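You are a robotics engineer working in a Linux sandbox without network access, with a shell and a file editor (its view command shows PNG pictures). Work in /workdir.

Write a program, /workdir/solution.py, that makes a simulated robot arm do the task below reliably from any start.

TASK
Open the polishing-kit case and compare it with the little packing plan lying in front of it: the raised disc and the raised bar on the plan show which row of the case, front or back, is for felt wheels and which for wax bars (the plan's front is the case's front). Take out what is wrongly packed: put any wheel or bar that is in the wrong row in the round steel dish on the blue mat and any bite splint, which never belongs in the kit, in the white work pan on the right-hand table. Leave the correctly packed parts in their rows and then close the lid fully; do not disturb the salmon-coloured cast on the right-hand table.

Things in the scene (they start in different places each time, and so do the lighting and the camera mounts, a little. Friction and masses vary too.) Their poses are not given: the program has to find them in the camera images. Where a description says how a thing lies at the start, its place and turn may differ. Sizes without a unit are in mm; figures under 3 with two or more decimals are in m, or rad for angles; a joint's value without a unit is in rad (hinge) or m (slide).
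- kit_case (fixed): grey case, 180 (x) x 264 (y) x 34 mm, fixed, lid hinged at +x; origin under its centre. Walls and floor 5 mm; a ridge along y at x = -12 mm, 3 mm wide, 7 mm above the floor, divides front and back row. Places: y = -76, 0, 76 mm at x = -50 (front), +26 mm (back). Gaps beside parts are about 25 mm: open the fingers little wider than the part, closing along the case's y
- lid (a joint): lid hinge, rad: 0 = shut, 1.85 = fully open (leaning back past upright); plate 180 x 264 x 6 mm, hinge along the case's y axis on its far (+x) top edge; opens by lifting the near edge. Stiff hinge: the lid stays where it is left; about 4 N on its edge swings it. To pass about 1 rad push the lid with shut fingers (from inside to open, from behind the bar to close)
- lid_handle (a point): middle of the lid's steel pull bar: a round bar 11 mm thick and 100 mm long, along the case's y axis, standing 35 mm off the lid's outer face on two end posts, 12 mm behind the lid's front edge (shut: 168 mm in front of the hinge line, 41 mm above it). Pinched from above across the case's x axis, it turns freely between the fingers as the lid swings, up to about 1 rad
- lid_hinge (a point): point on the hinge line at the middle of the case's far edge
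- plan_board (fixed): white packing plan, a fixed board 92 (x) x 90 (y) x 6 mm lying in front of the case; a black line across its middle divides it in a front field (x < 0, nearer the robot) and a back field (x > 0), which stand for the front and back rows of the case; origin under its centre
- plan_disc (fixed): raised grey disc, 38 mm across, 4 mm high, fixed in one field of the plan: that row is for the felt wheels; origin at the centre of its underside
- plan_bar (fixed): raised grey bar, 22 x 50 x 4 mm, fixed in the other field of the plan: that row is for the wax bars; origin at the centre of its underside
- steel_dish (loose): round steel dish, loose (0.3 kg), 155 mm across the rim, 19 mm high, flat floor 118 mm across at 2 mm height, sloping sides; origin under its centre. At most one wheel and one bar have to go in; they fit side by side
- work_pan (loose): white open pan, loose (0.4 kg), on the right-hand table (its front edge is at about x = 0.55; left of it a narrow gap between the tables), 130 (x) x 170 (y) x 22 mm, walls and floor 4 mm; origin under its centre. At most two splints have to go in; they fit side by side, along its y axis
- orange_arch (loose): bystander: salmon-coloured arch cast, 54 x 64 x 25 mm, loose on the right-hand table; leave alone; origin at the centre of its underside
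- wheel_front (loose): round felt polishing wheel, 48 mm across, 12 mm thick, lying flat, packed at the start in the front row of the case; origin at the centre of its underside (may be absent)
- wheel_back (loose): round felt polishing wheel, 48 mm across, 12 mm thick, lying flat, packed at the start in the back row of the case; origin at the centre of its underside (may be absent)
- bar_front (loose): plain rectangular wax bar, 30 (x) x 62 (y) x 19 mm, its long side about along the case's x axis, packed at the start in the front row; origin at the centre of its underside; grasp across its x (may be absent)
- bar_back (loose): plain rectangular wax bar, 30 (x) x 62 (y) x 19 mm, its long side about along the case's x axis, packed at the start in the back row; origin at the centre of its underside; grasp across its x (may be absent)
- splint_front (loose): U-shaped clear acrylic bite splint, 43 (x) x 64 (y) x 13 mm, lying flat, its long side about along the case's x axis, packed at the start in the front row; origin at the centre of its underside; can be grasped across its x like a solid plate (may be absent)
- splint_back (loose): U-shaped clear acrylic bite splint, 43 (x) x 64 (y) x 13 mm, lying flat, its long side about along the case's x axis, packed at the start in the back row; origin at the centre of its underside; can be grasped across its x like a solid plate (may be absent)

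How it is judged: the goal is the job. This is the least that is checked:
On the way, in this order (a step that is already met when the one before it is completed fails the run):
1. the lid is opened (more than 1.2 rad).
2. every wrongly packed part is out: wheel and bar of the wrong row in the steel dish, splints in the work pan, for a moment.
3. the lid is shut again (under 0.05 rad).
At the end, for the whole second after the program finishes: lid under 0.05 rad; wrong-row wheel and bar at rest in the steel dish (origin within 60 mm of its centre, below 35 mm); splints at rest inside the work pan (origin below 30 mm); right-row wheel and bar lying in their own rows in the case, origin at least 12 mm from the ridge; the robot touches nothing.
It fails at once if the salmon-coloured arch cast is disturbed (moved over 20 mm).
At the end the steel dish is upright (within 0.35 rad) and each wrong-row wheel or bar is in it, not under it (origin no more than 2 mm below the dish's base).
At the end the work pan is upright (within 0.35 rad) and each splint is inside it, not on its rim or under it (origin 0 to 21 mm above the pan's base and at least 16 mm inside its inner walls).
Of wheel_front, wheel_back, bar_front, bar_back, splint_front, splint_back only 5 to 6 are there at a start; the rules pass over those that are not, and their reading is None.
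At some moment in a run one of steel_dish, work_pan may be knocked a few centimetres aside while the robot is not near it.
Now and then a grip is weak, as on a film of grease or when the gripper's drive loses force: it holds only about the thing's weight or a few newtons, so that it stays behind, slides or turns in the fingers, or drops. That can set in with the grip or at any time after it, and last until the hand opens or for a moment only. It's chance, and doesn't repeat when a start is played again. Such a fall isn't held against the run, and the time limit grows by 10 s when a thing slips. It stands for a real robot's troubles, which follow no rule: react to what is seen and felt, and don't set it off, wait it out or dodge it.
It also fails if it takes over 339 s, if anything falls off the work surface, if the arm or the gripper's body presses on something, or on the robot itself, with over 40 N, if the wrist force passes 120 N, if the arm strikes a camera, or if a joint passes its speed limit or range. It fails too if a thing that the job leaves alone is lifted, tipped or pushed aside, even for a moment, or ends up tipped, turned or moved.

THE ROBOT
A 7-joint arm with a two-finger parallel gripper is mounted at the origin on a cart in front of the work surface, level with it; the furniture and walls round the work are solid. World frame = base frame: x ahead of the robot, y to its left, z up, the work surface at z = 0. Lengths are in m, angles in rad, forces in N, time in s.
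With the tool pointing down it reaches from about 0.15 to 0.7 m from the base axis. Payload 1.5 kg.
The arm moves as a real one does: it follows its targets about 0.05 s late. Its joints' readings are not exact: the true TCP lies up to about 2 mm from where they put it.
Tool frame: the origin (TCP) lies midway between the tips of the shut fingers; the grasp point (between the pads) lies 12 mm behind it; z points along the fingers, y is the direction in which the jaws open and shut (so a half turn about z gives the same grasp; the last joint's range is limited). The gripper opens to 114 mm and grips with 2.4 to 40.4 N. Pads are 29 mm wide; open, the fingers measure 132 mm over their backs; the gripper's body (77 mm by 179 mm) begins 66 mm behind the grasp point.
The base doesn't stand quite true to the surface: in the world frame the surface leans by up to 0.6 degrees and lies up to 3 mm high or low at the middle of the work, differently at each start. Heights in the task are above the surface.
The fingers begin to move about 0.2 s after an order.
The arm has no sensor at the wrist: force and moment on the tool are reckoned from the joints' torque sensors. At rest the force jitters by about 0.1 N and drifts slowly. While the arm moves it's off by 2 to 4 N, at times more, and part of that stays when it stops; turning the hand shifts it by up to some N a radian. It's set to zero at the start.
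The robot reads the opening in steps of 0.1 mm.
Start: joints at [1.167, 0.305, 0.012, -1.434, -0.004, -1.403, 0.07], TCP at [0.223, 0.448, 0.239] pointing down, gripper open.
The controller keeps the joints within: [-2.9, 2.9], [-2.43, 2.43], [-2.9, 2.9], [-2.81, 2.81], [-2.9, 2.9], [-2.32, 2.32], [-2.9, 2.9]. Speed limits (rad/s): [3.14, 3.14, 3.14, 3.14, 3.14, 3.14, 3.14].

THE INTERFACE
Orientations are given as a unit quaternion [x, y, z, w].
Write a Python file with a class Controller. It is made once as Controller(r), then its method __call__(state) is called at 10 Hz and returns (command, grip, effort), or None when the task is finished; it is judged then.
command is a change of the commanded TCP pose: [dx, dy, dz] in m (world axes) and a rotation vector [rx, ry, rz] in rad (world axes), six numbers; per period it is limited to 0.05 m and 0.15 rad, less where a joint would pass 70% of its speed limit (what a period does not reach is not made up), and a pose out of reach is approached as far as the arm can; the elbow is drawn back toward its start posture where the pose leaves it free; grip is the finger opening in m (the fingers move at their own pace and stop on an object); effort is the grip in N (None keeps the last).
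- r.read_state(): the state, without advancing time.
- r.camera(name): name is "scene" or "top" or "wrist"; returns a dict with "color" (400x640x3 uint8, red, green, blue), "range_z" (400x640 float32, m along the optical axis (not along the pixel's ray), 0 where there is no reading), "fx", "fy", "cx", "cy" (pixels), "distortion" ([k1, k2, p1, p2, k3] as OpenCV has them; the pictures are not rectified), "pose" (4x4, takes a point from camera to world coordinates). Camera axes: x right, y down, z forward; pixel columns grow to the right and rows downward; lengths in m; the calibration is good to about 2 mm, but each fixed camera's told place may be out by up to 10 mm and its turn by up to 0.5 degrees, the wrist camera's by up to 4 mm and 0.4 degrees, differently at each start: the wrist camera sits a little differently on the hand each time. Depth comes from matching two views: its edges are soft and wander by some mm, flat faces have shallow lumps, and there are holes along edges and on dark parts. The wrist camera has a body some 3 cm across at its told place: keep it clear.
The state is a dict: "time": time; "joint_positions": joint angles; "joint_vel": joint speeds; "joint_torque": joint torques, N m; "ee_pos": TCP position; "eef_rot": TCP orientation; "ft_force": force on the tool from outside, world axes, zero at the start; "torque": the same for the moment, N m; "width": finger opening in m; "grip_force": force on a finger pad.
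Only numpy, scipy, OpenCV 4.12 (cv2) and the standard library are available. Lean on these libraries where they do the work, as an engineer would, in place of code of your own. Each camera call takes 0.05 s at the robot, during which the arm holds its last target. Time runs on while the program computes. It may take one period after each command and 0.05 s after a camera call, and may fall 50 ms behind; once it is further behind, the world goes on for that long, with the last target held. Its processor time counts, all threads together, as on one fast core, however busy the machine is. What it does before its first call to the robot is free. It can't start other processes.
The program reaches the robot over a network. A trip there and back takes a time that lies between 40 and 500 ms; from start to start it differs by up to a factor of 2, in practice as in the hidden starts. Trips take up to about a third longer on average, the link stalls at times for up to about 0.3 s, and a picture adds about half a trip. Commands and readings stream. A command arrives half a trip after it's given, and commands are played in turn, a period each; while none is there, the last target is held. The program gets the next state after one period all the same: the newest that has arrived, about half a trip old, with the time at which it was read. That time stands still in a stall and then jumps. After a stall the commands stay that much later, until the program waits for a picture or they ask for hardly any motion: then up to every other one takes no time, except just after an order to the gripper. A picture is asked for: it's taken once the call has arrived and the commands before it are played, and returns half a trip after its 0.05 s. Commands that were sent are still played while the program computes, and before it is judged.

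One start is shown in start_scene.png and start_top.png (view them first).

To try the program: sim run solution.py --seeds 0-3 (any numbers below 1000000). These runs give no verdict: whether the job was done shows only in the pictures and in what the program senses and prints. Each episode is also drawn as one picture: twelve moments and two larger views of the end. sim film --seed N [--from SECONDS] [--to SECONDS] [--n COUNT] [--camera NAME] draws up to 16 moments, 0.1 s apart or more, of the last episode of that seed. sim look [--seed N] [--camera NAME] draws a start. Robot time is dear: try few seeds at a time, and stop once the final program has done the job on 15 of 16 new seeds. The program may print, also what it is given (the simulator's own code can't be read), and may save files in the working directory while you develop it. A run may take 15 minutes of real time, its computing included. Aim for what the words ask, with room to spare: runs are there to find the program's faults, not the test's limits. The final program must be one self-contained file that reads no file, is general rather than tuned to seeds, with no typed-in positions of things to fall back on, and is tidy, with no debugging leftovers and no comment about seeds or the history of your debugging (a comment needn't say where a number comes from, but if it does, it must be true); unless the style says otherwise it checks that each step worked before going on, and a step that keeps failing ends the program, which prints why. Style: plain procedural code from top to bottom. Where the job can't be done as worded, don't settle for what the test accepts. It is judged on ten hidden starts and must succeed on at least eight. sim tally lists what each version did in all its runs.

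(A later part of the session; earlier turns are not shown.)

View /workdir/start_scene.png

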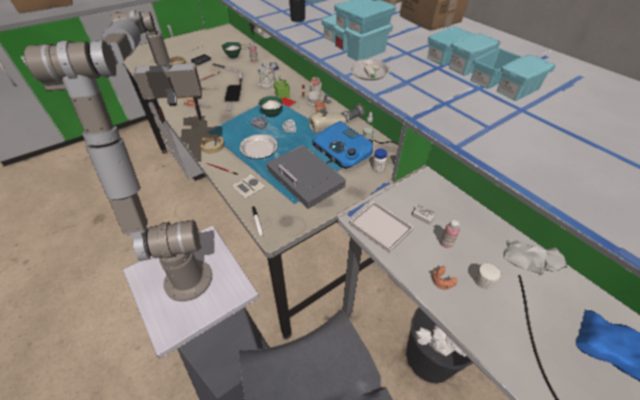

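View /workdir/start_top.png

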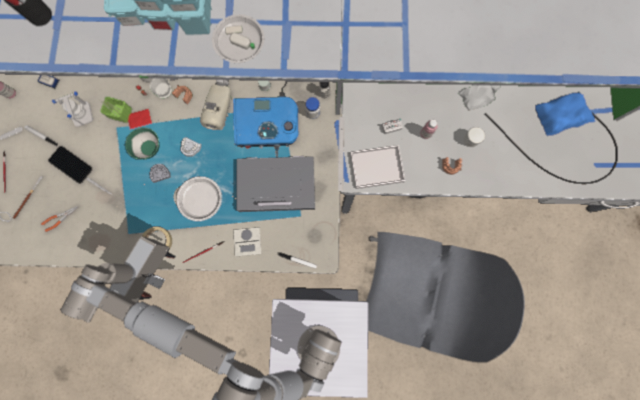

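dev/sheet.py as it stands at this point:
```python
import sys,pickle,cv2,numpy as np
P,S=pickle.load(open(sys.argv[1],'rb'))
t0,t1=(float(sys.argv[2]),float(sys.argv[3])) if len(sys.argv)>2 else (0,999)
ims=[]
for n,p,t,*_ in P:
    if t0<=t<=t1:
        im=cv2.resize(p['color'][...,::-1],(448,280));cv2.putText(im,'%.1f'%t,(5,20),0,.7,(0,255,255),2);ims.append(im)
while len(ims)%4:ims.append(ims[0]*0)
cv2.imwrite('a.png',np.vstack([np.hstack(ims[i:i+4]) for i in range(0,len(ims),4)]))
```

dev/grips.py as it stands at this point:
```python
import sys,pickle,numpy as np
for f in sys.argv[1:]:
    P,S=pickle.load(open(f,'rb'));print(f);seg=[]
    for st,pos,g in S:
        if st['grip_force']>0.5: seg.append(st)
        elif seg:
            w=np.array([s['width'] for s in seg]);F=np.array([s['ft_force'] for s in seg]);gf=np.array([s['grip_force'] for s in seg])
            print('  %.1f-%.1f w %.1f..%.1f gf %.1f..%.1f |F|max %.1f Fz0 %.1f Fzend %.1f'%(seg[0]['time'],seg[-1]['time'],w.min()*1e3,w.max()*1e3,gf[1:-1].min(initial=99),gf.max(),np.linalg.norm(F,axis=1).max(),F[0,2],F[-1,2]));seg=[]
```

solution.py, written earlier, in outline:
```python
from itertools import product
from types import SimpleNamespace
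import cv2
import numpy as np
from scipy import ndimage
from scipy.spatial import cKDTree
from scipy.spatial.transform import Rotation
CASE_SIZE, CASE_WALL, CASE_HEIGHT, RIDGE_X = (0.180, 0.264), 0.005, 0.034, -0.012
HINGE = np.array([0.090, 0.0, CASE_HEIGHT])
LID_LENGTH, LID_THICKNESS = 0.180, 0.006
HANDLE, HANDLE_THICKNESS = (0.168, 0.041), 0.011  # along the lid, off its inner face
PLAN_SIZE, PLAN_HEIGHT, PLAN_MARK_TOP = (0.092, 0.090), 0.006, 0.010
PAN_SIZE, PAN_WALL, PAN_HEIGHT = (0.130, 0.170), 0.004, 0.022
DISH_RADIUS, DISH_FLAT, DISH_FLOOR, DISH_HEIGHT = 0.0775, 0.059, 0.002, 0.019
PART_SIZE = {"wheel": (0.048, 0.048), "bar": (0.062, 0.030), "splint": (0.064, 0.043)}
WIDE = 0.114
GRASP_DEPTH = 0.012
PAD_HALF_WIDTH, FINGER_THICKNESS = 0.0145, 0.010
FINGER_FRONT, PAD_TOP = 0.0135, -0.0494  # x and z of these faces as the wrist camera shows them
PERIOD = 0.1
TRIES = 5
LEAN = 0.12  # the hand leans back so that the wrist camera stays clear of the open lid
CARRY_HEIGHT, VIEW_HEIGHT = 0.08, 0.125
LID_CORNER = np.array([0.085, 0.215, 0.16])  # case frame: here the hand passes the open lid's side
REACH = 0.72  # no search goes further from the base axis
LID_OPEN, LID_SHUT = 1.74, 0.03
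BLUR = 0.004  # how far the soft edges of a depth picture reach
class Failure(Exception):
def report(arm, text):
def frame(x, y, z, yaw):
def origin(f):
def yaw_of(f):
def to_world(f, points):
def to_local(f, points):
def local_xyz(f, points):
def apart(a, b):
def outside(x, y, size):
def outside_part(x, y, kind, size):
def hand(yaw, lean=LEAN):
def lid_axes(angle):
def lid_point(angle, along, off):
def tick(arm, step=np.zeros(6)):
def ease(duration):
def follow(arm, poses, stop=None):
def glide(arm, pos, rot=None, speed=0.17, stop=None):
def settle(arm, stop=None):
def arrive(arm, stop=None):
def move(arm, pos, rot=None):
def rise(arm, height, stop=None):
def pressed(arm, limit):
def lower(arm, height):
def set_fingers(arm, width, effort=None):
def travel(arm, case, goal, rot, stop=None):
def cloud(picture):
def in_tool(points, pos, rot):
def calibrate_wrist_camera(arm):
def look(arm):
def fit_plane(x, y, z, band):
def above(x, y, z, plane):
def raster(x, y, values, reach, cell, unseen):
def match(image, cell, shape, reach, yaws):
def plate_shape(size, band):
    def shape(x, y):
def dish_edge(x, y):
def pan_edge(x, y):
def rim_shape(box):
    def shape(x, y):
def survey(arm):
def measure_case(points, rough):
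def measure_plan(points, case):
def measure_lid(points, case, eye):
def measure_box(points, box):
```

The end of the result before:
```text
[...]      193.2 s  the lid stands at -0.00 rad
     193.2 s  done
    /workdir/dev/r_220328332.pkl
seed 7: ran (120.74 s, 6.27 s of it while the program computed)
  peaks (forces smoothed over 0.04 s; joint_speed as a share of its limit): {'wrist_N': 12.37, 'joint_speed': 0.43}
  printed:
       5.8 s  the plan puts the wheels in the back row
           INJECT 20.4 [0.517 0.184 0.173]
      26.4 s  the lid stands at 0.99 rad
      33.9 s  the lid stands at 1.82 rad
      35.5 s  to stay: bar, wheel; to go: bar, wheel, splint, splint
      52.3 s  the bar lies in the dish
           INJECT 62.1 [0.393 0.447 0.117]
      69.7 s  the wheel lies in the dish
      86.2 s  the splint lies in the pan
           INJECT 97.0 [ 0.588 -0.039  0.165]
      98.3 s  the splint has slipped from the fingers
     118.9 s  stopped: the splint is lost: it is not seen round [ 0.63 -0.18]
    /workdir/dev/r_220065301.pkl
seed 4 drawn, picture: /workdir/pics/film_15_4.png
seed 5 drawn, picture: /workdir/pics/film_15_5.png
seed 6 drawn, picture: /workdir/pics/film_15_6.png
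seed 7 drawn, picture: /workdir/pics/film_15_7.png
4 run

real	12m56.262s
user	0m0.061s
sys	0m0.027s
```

```bash
cd /workdir/dev; python3 sheet.py r_220065301.pkl 55 999; cp a.png b.png; python3 sheet.py r_220328332.pkl 34 999; python3 grips.py r_220065301.pkl
```

View /workdir/dev/b.png

View /workdir/dev/a.png

```text
r_220065301.pkl
  17.4-22.2 w 10.6..15.0 gf 1.0..25.0 |F|max 13.3 Fz0 -1.1 Fzend 3.6
  30.2-32.5 w 0.4..0.4 gf 0.7..2.3 |F|max 7.9 Fz0 3.0 Fzend 1.0
  41.3-49.9 w 30.2..30.2 gf 15.0..15.0 |F|max 4.8 Fz0 1.1 Fzend 0.0
  59.2-62.9 w 43.5..43.6 gf 15.0..15.0 |F|max 3.8 Fz0 1.3 Fzend 0.5
  64.6-67.9 w 0.5..51.4 gf 2.5..6.1 |F|max 12.6 Fz0 10.0 Fzend 0.3
  76.0-83.8 w 41.0..41.0 gf 14.9..15.0 |F|max 3.4 Fz0 1.2 Fzend 1.6
  94.4-97.4 w 41.0..41.0 gf 14.9..14.9 |F|max 4.2 Fz0 0.4 Fzend 1.5
```

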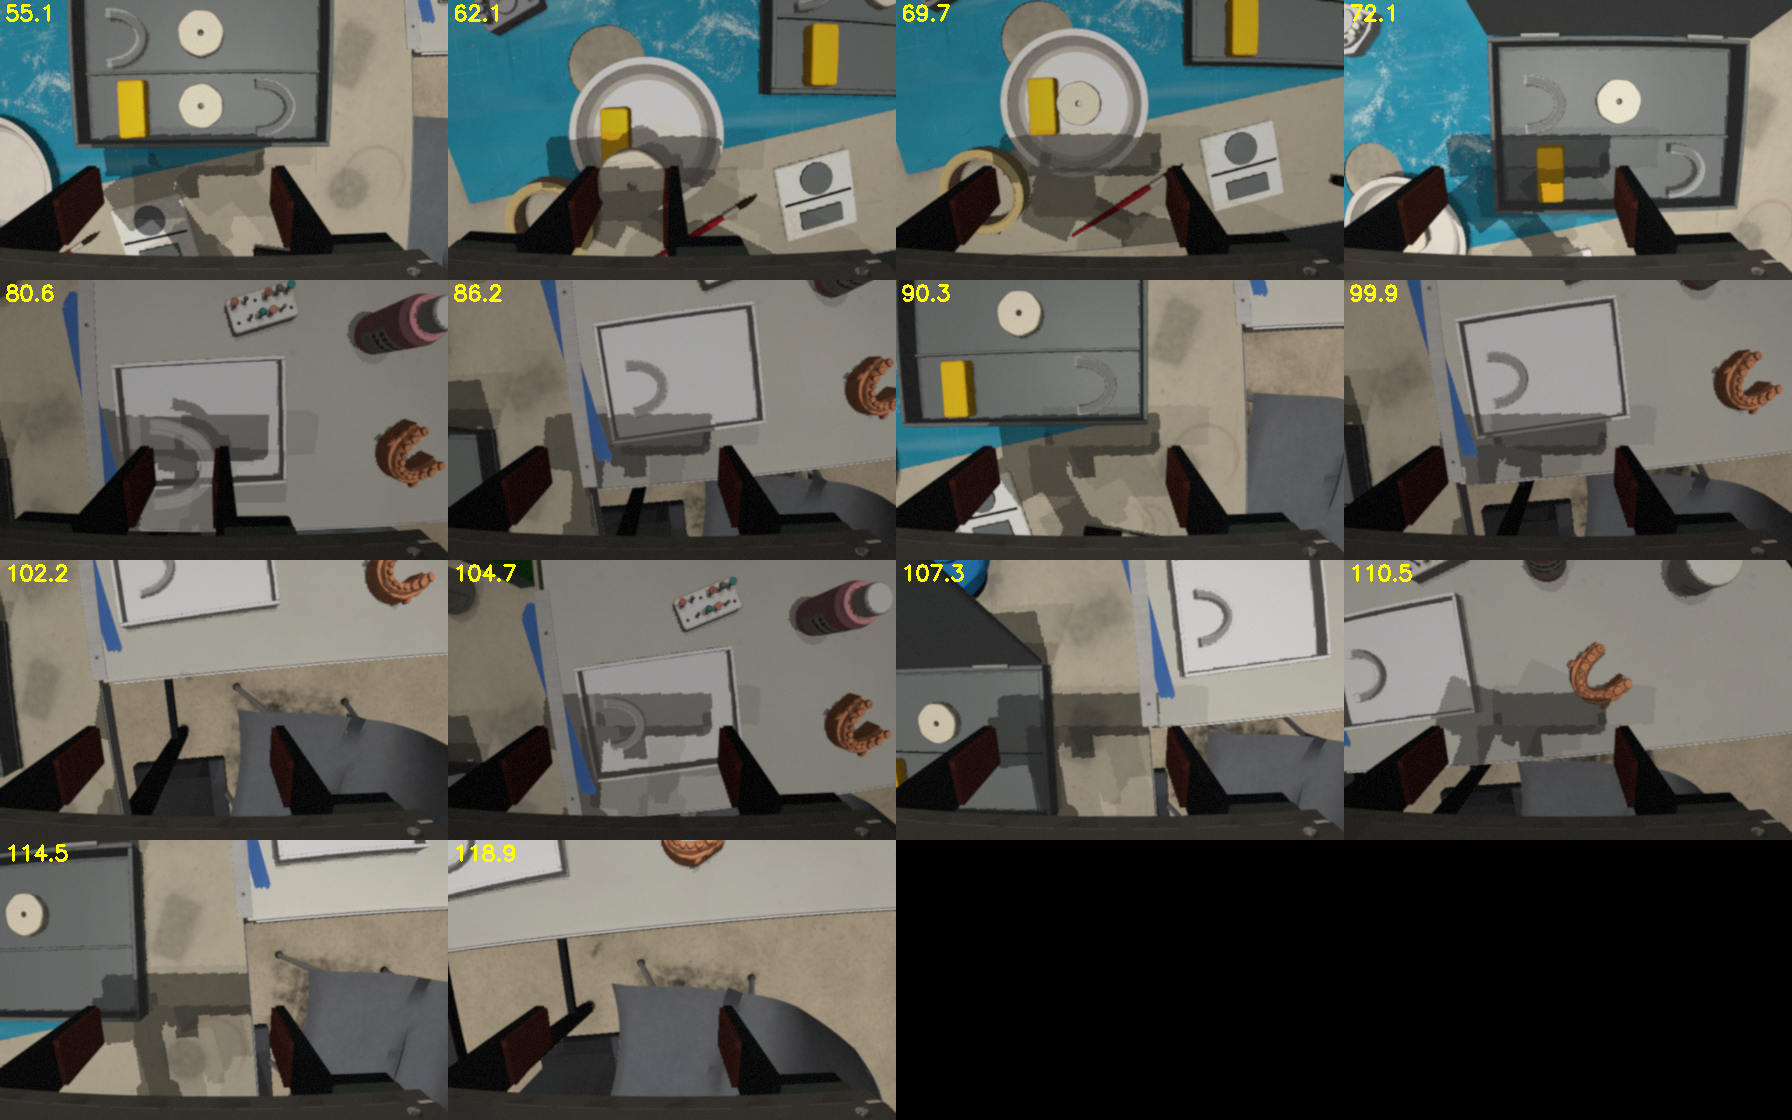

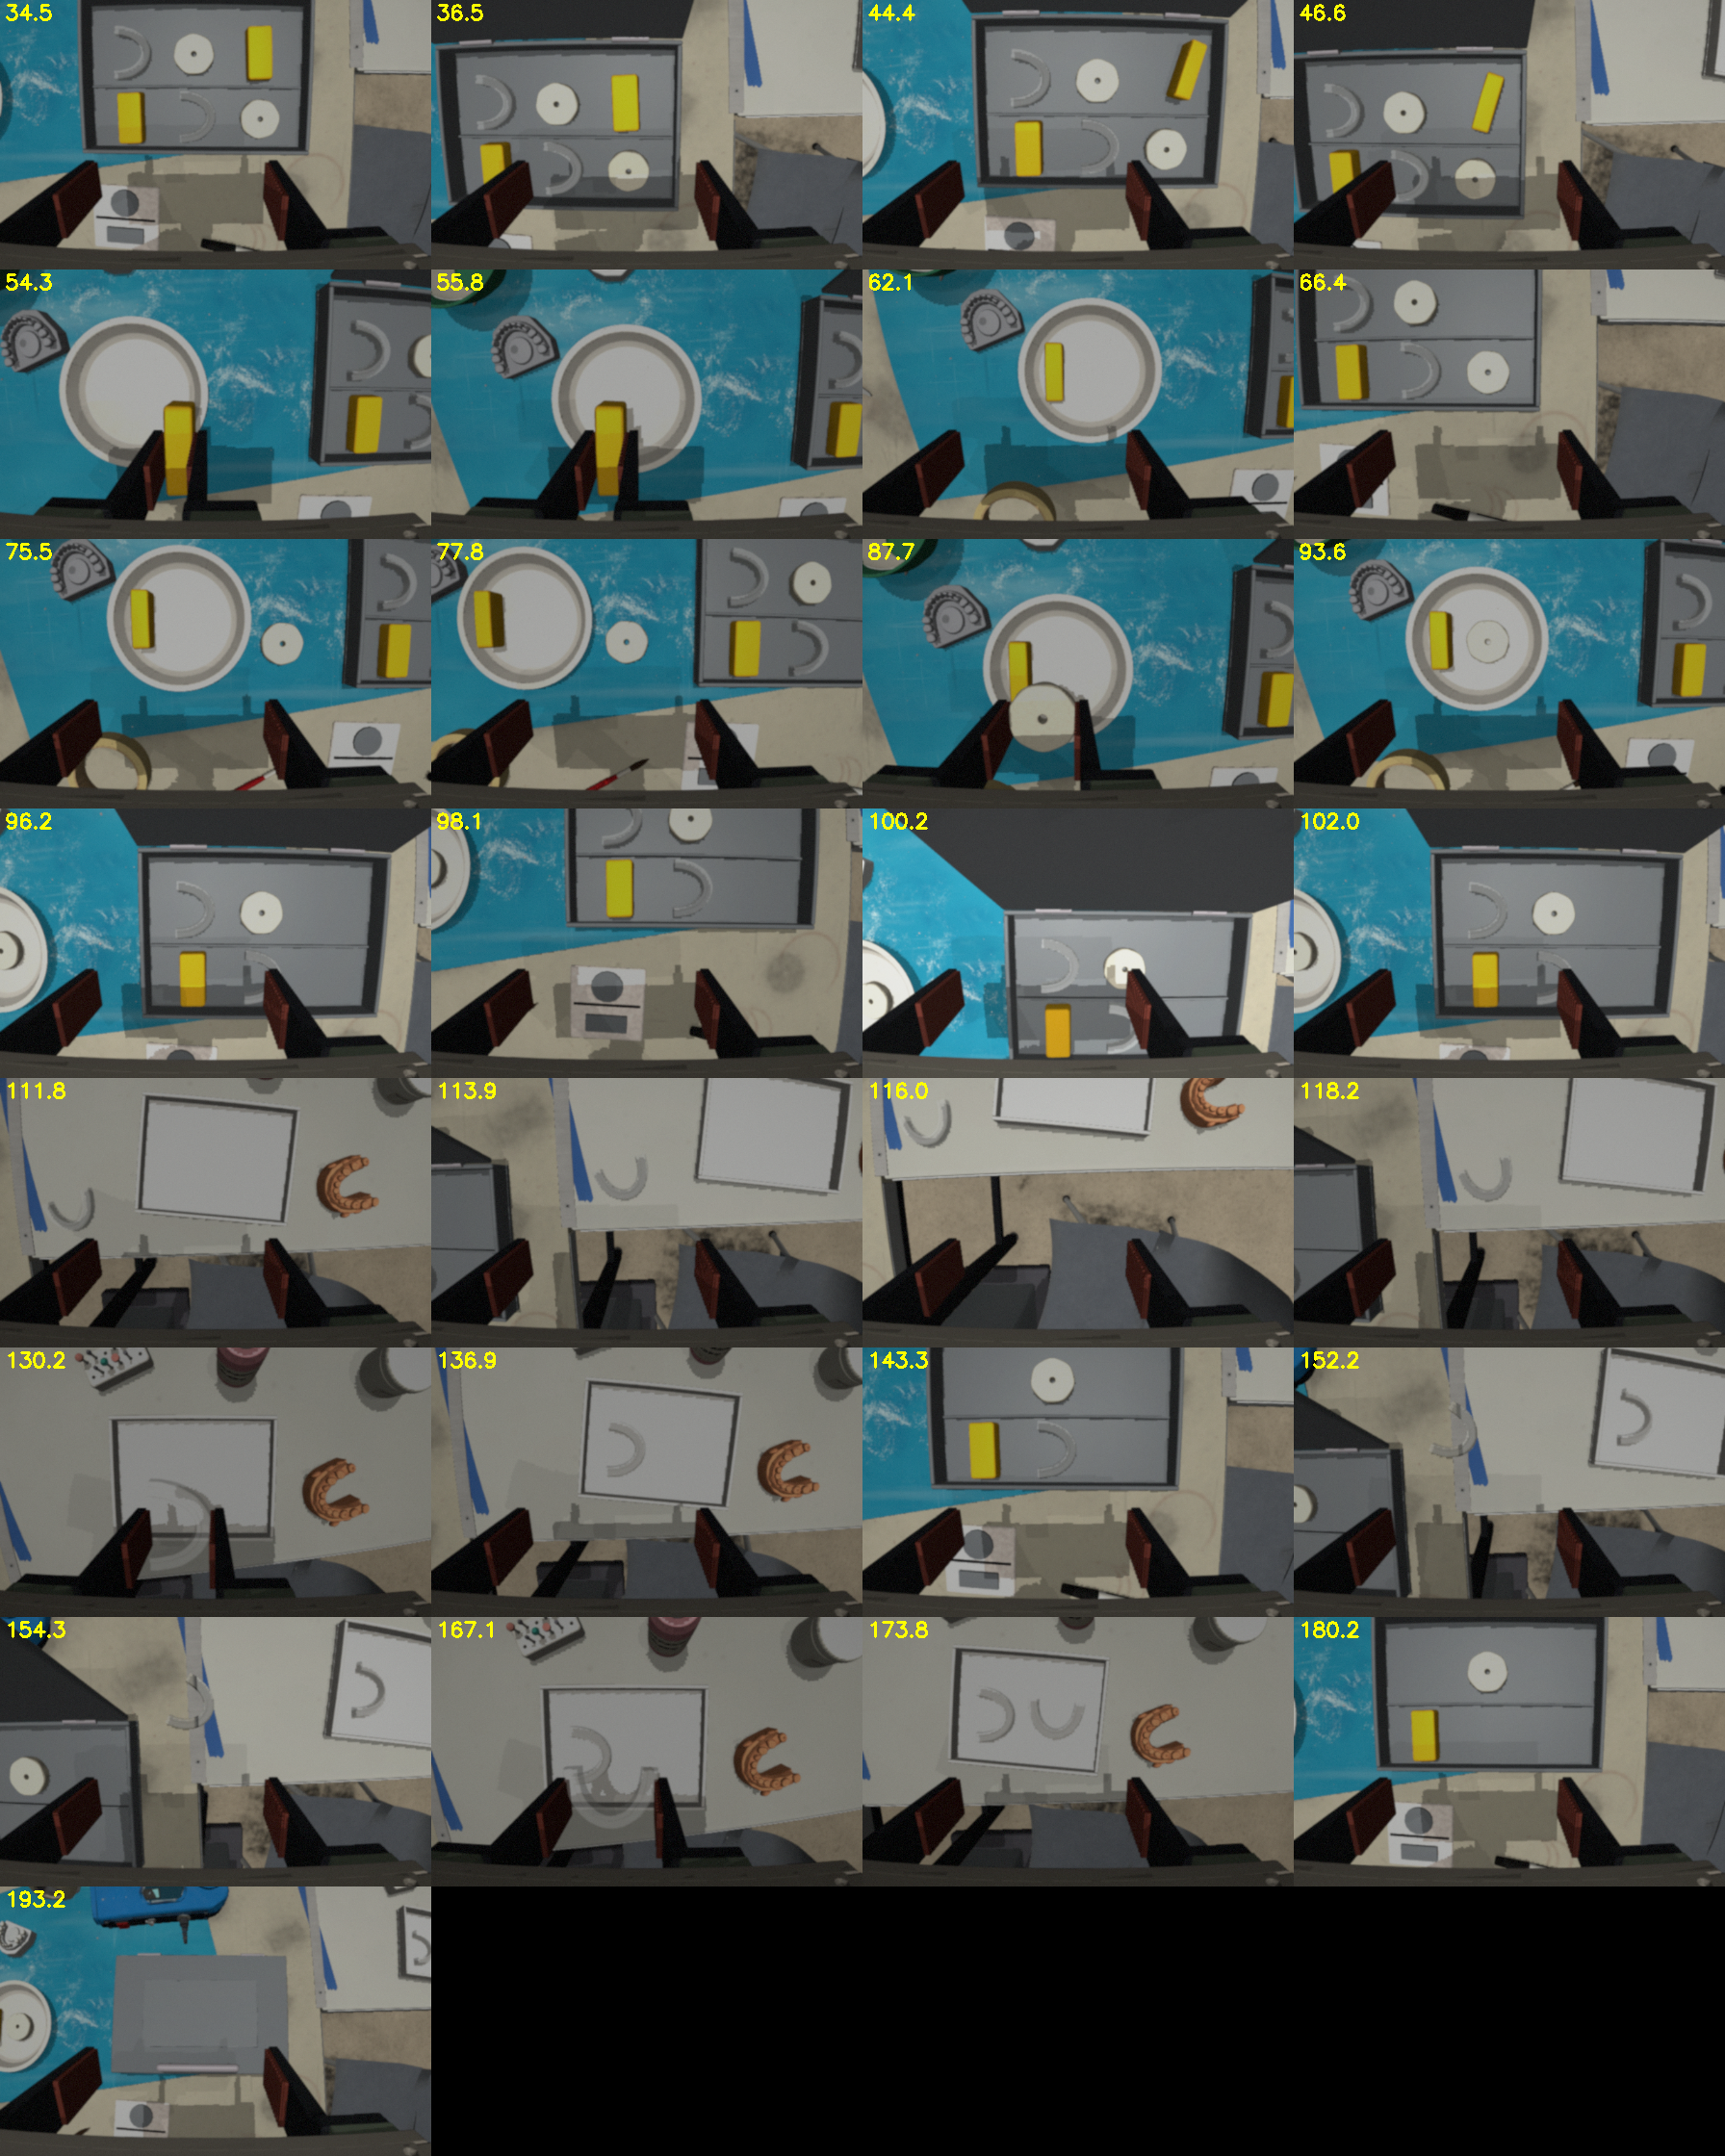

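```bash
cd /workdir/dev; cat > replay.py <<'E'
import sys;sys.path.insert(0,'..')
import solution as S
from solution import *
import pickle,lib
np.set_printoptions(precision=4,suppress=True,linewidth=150)
def mk(e,st=None):
    n,p,t,pos,q,eye=e
    return SimpleNamespace(r=SimpleNamespace(camera=lambda n:p),pos=pos,rot=Rotation.from_quat(q),eye=eye,state=st)
def load(f):
    P,St=pickle.load(open(f,'rb'))
    sc=survey(mk(P[1]));sc.plan,rows=measure_plan(look(mk(P[2])),sc.case);sc.case=measure_case(look(mk(P[3])),sc.case)
    return P,St,sc
def at(P,t): return min(P,key=lambda e:abs(e[2]-t))
E
python3 - <<'E'
from replay import *
ims=[]
d0=S.describe
def d(b,a):
    r=d0(b,a);print('   ',len(b),b.mean(0),np.ptp(b,axis=0),r and (r.kind,r.size,r.slope));return r
S.describe=d
for f,ts in(('r_220328332.pkl',(96.2,113.9)),('r_220065301.pkl',(86.2,99.9))):
    P,St,sc=load(f)
    for t in ts:
        e=at(P,t);pts=look(mk(e));
        if t>99 or t<90:measure_box(pts,sc.pan)
        print(t);find_parts(pts,sc)
        ims.append(np.hstack([e[1]['color'][...,::-1],lib.hcol(pts[...,2],-.005,.035)]))
cv2.imwrite('a.png',np.vstack(ims))
E
cd ..; sim film --seed 7 --from 97.2 --to 98.8 --n 12 --camera scene
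```

View /workdir/dev/a.png

```text
96.2
    2028 [0.5444 0.2154 0.0197] [0.0623 0.043  0.0074] None
    3190 [0.5388 0.1445 0.0202] [0.0462 0.0479 0.0076] ('wheel', array([0.0481, 0.0466]), np.float64(0.01184415957984318))
    1613 [0.4942 0.4054 0.0218] [0.119  0.0469 0.0114] None
    1338 [0.503  0.4441 0.0188] [0.046  0.0284 0.0069] None
    633 [0.4885 0.147  0.0199] [0.0181 0.0347 0.0076] None
    3271 [0.4688 0.2216 0.0269] [0.0641 0.0321 0.0141] ('bar', array([0.0632, 0.0308]), np.float64(0.018384747236490192))
    340 [0.441  0.1556 0.0201] [0.0138 0.0168 0.007 ] None
113.9
    1793 [ 0.5738 -0.1278  0.0111] [0.0494 0.0606 0.0068] None
86.2
    1866 [ 0.6343 -0.1431  0.0148] [0.0622 0.0449 0.0068] ('splint', array([0.0639, 0.0446]), np.float64(0.006599020251261827))
99.9
    1888 [ 0.639  -0.1409  0.0147] [0.0622 0.0435 0.0066] ('splint', array([0.0629, 0.0449]), np.float64(0.0019819526825068583))
picture: /workdir/pics/part_0_7.png
```

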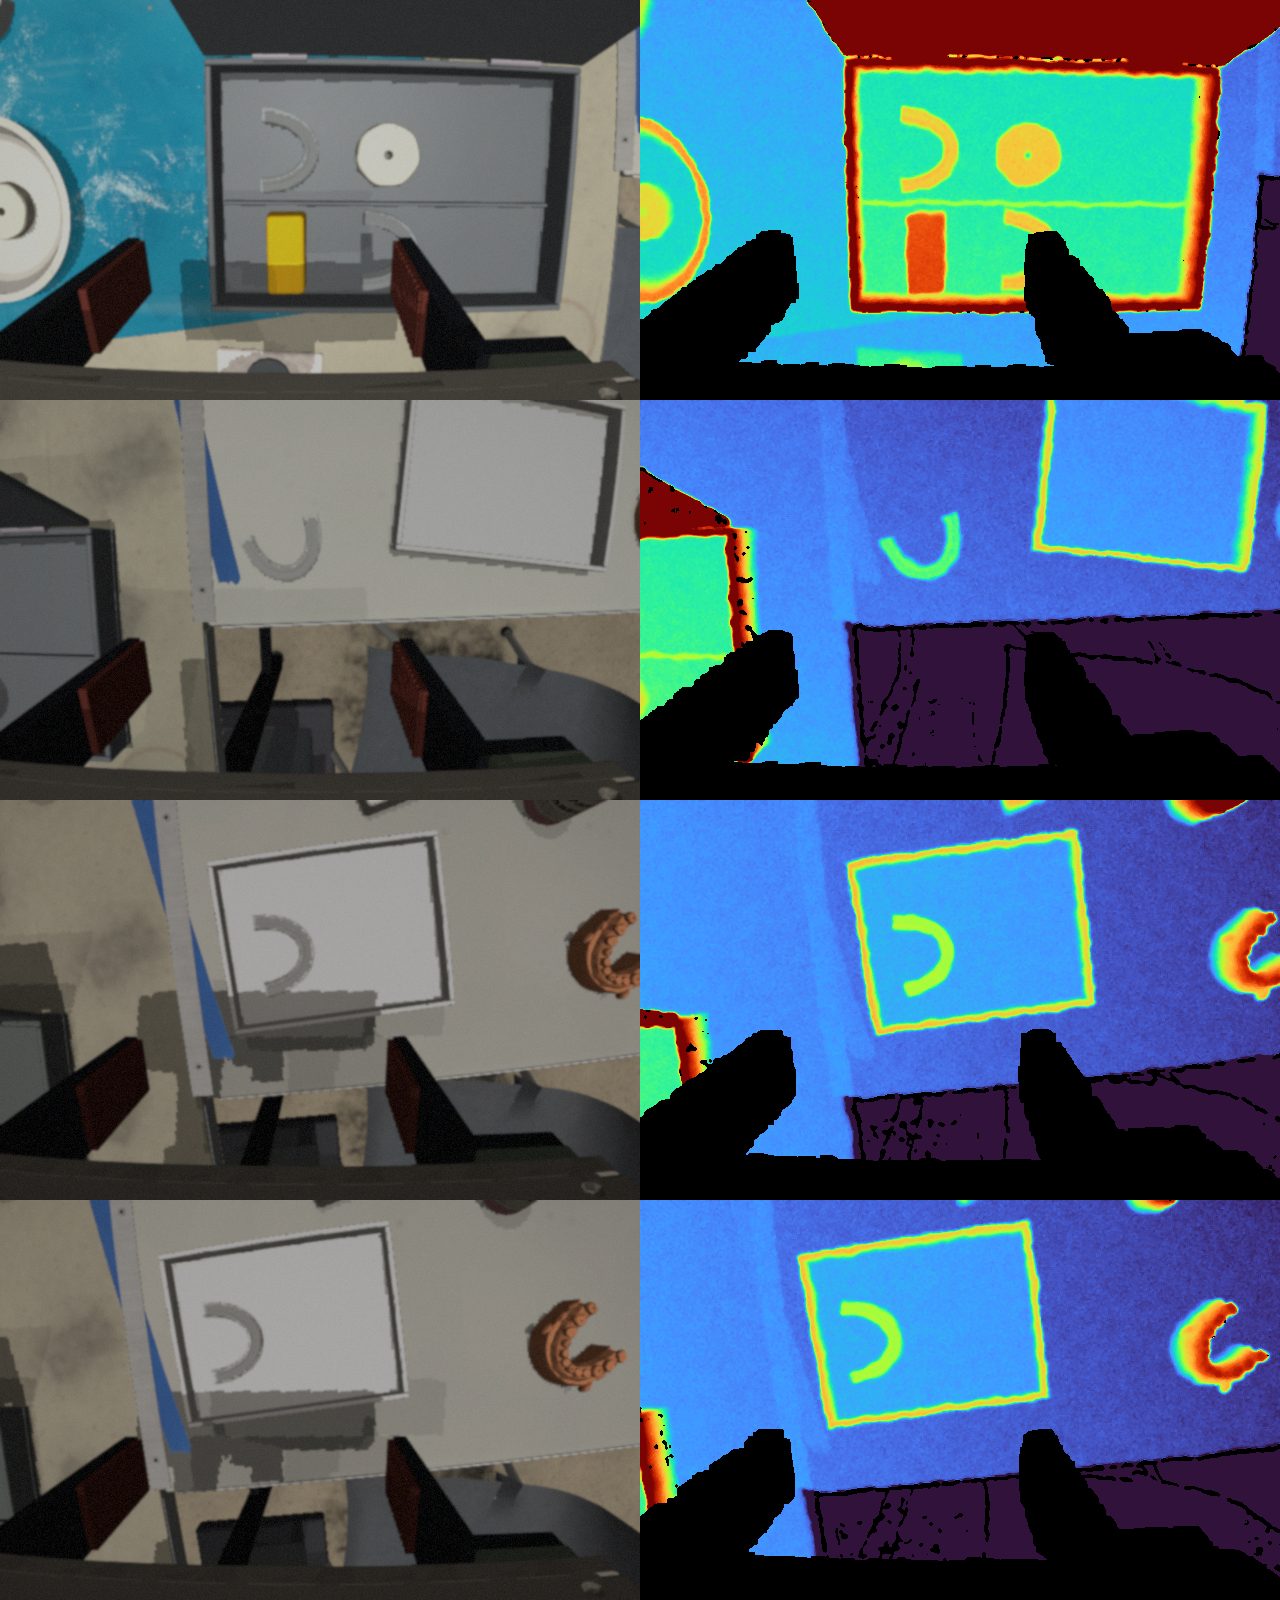

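View /workdir/pics/part_0_7.png

View /workdir/pics/film_15_7.png

```bash
cd /workdir; sim film --seed 7 --from 97.3 --to 98.4 --n 12 --camera wrist
```

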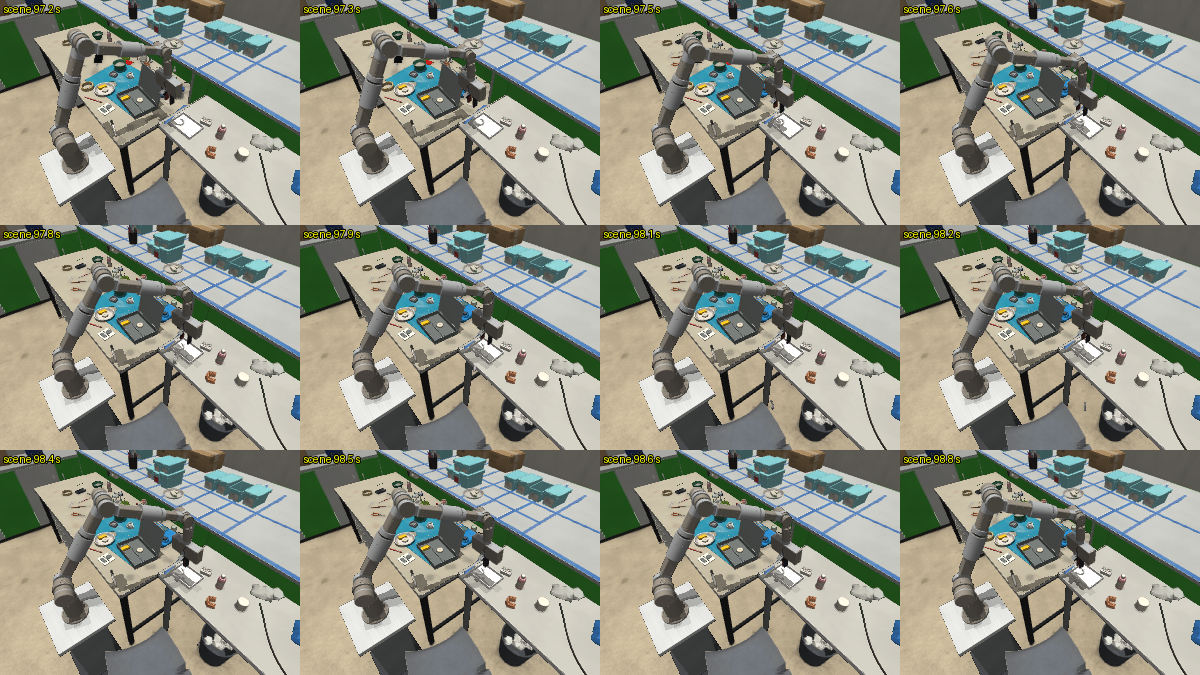

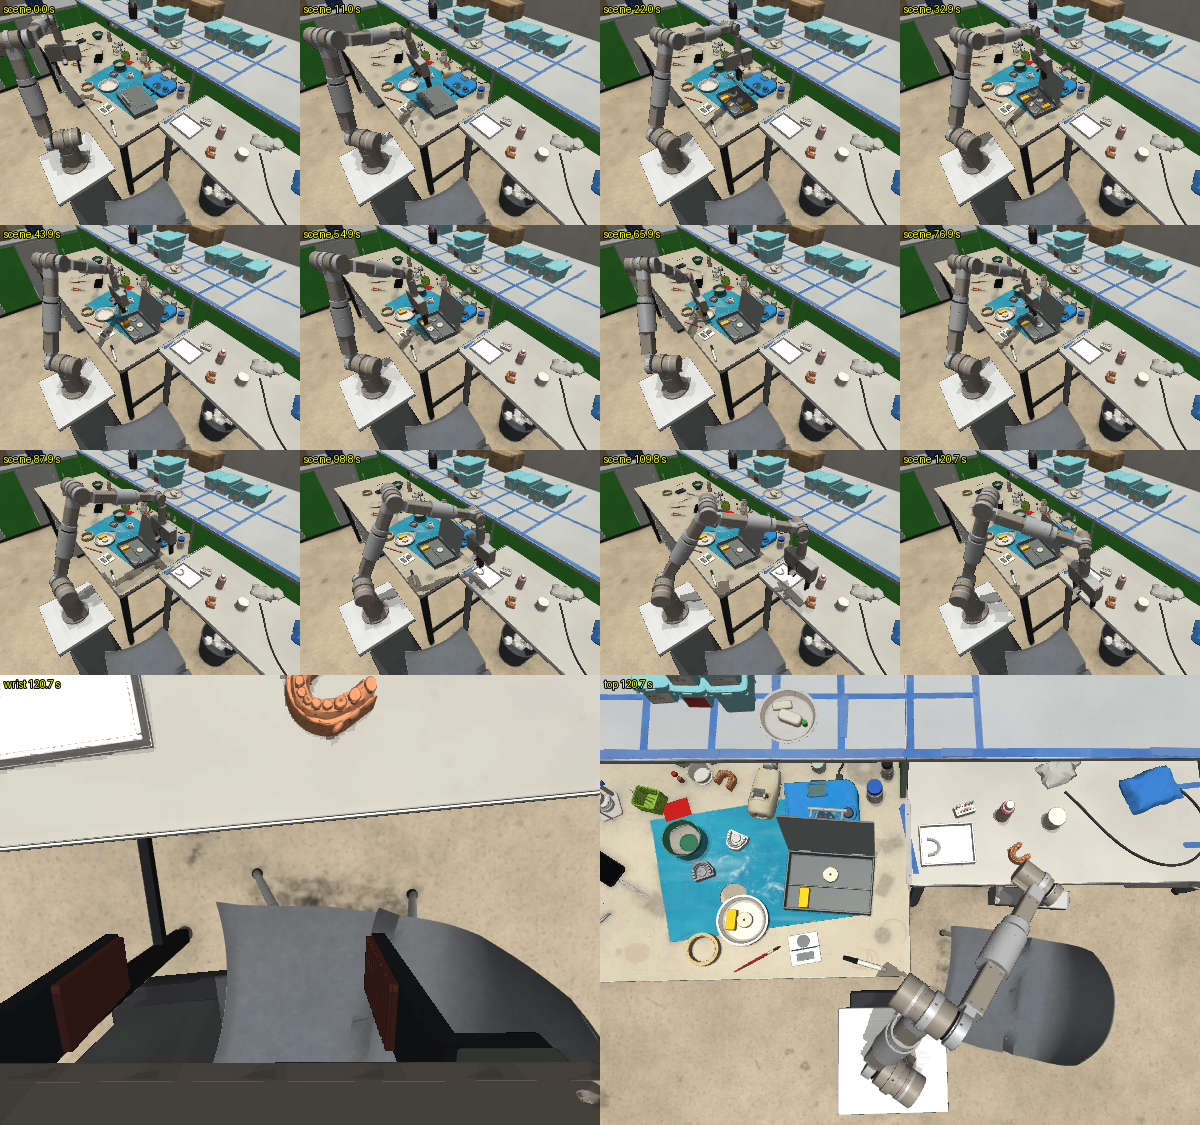

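```text
picture: /workdir/pics/part_1_7.png
```

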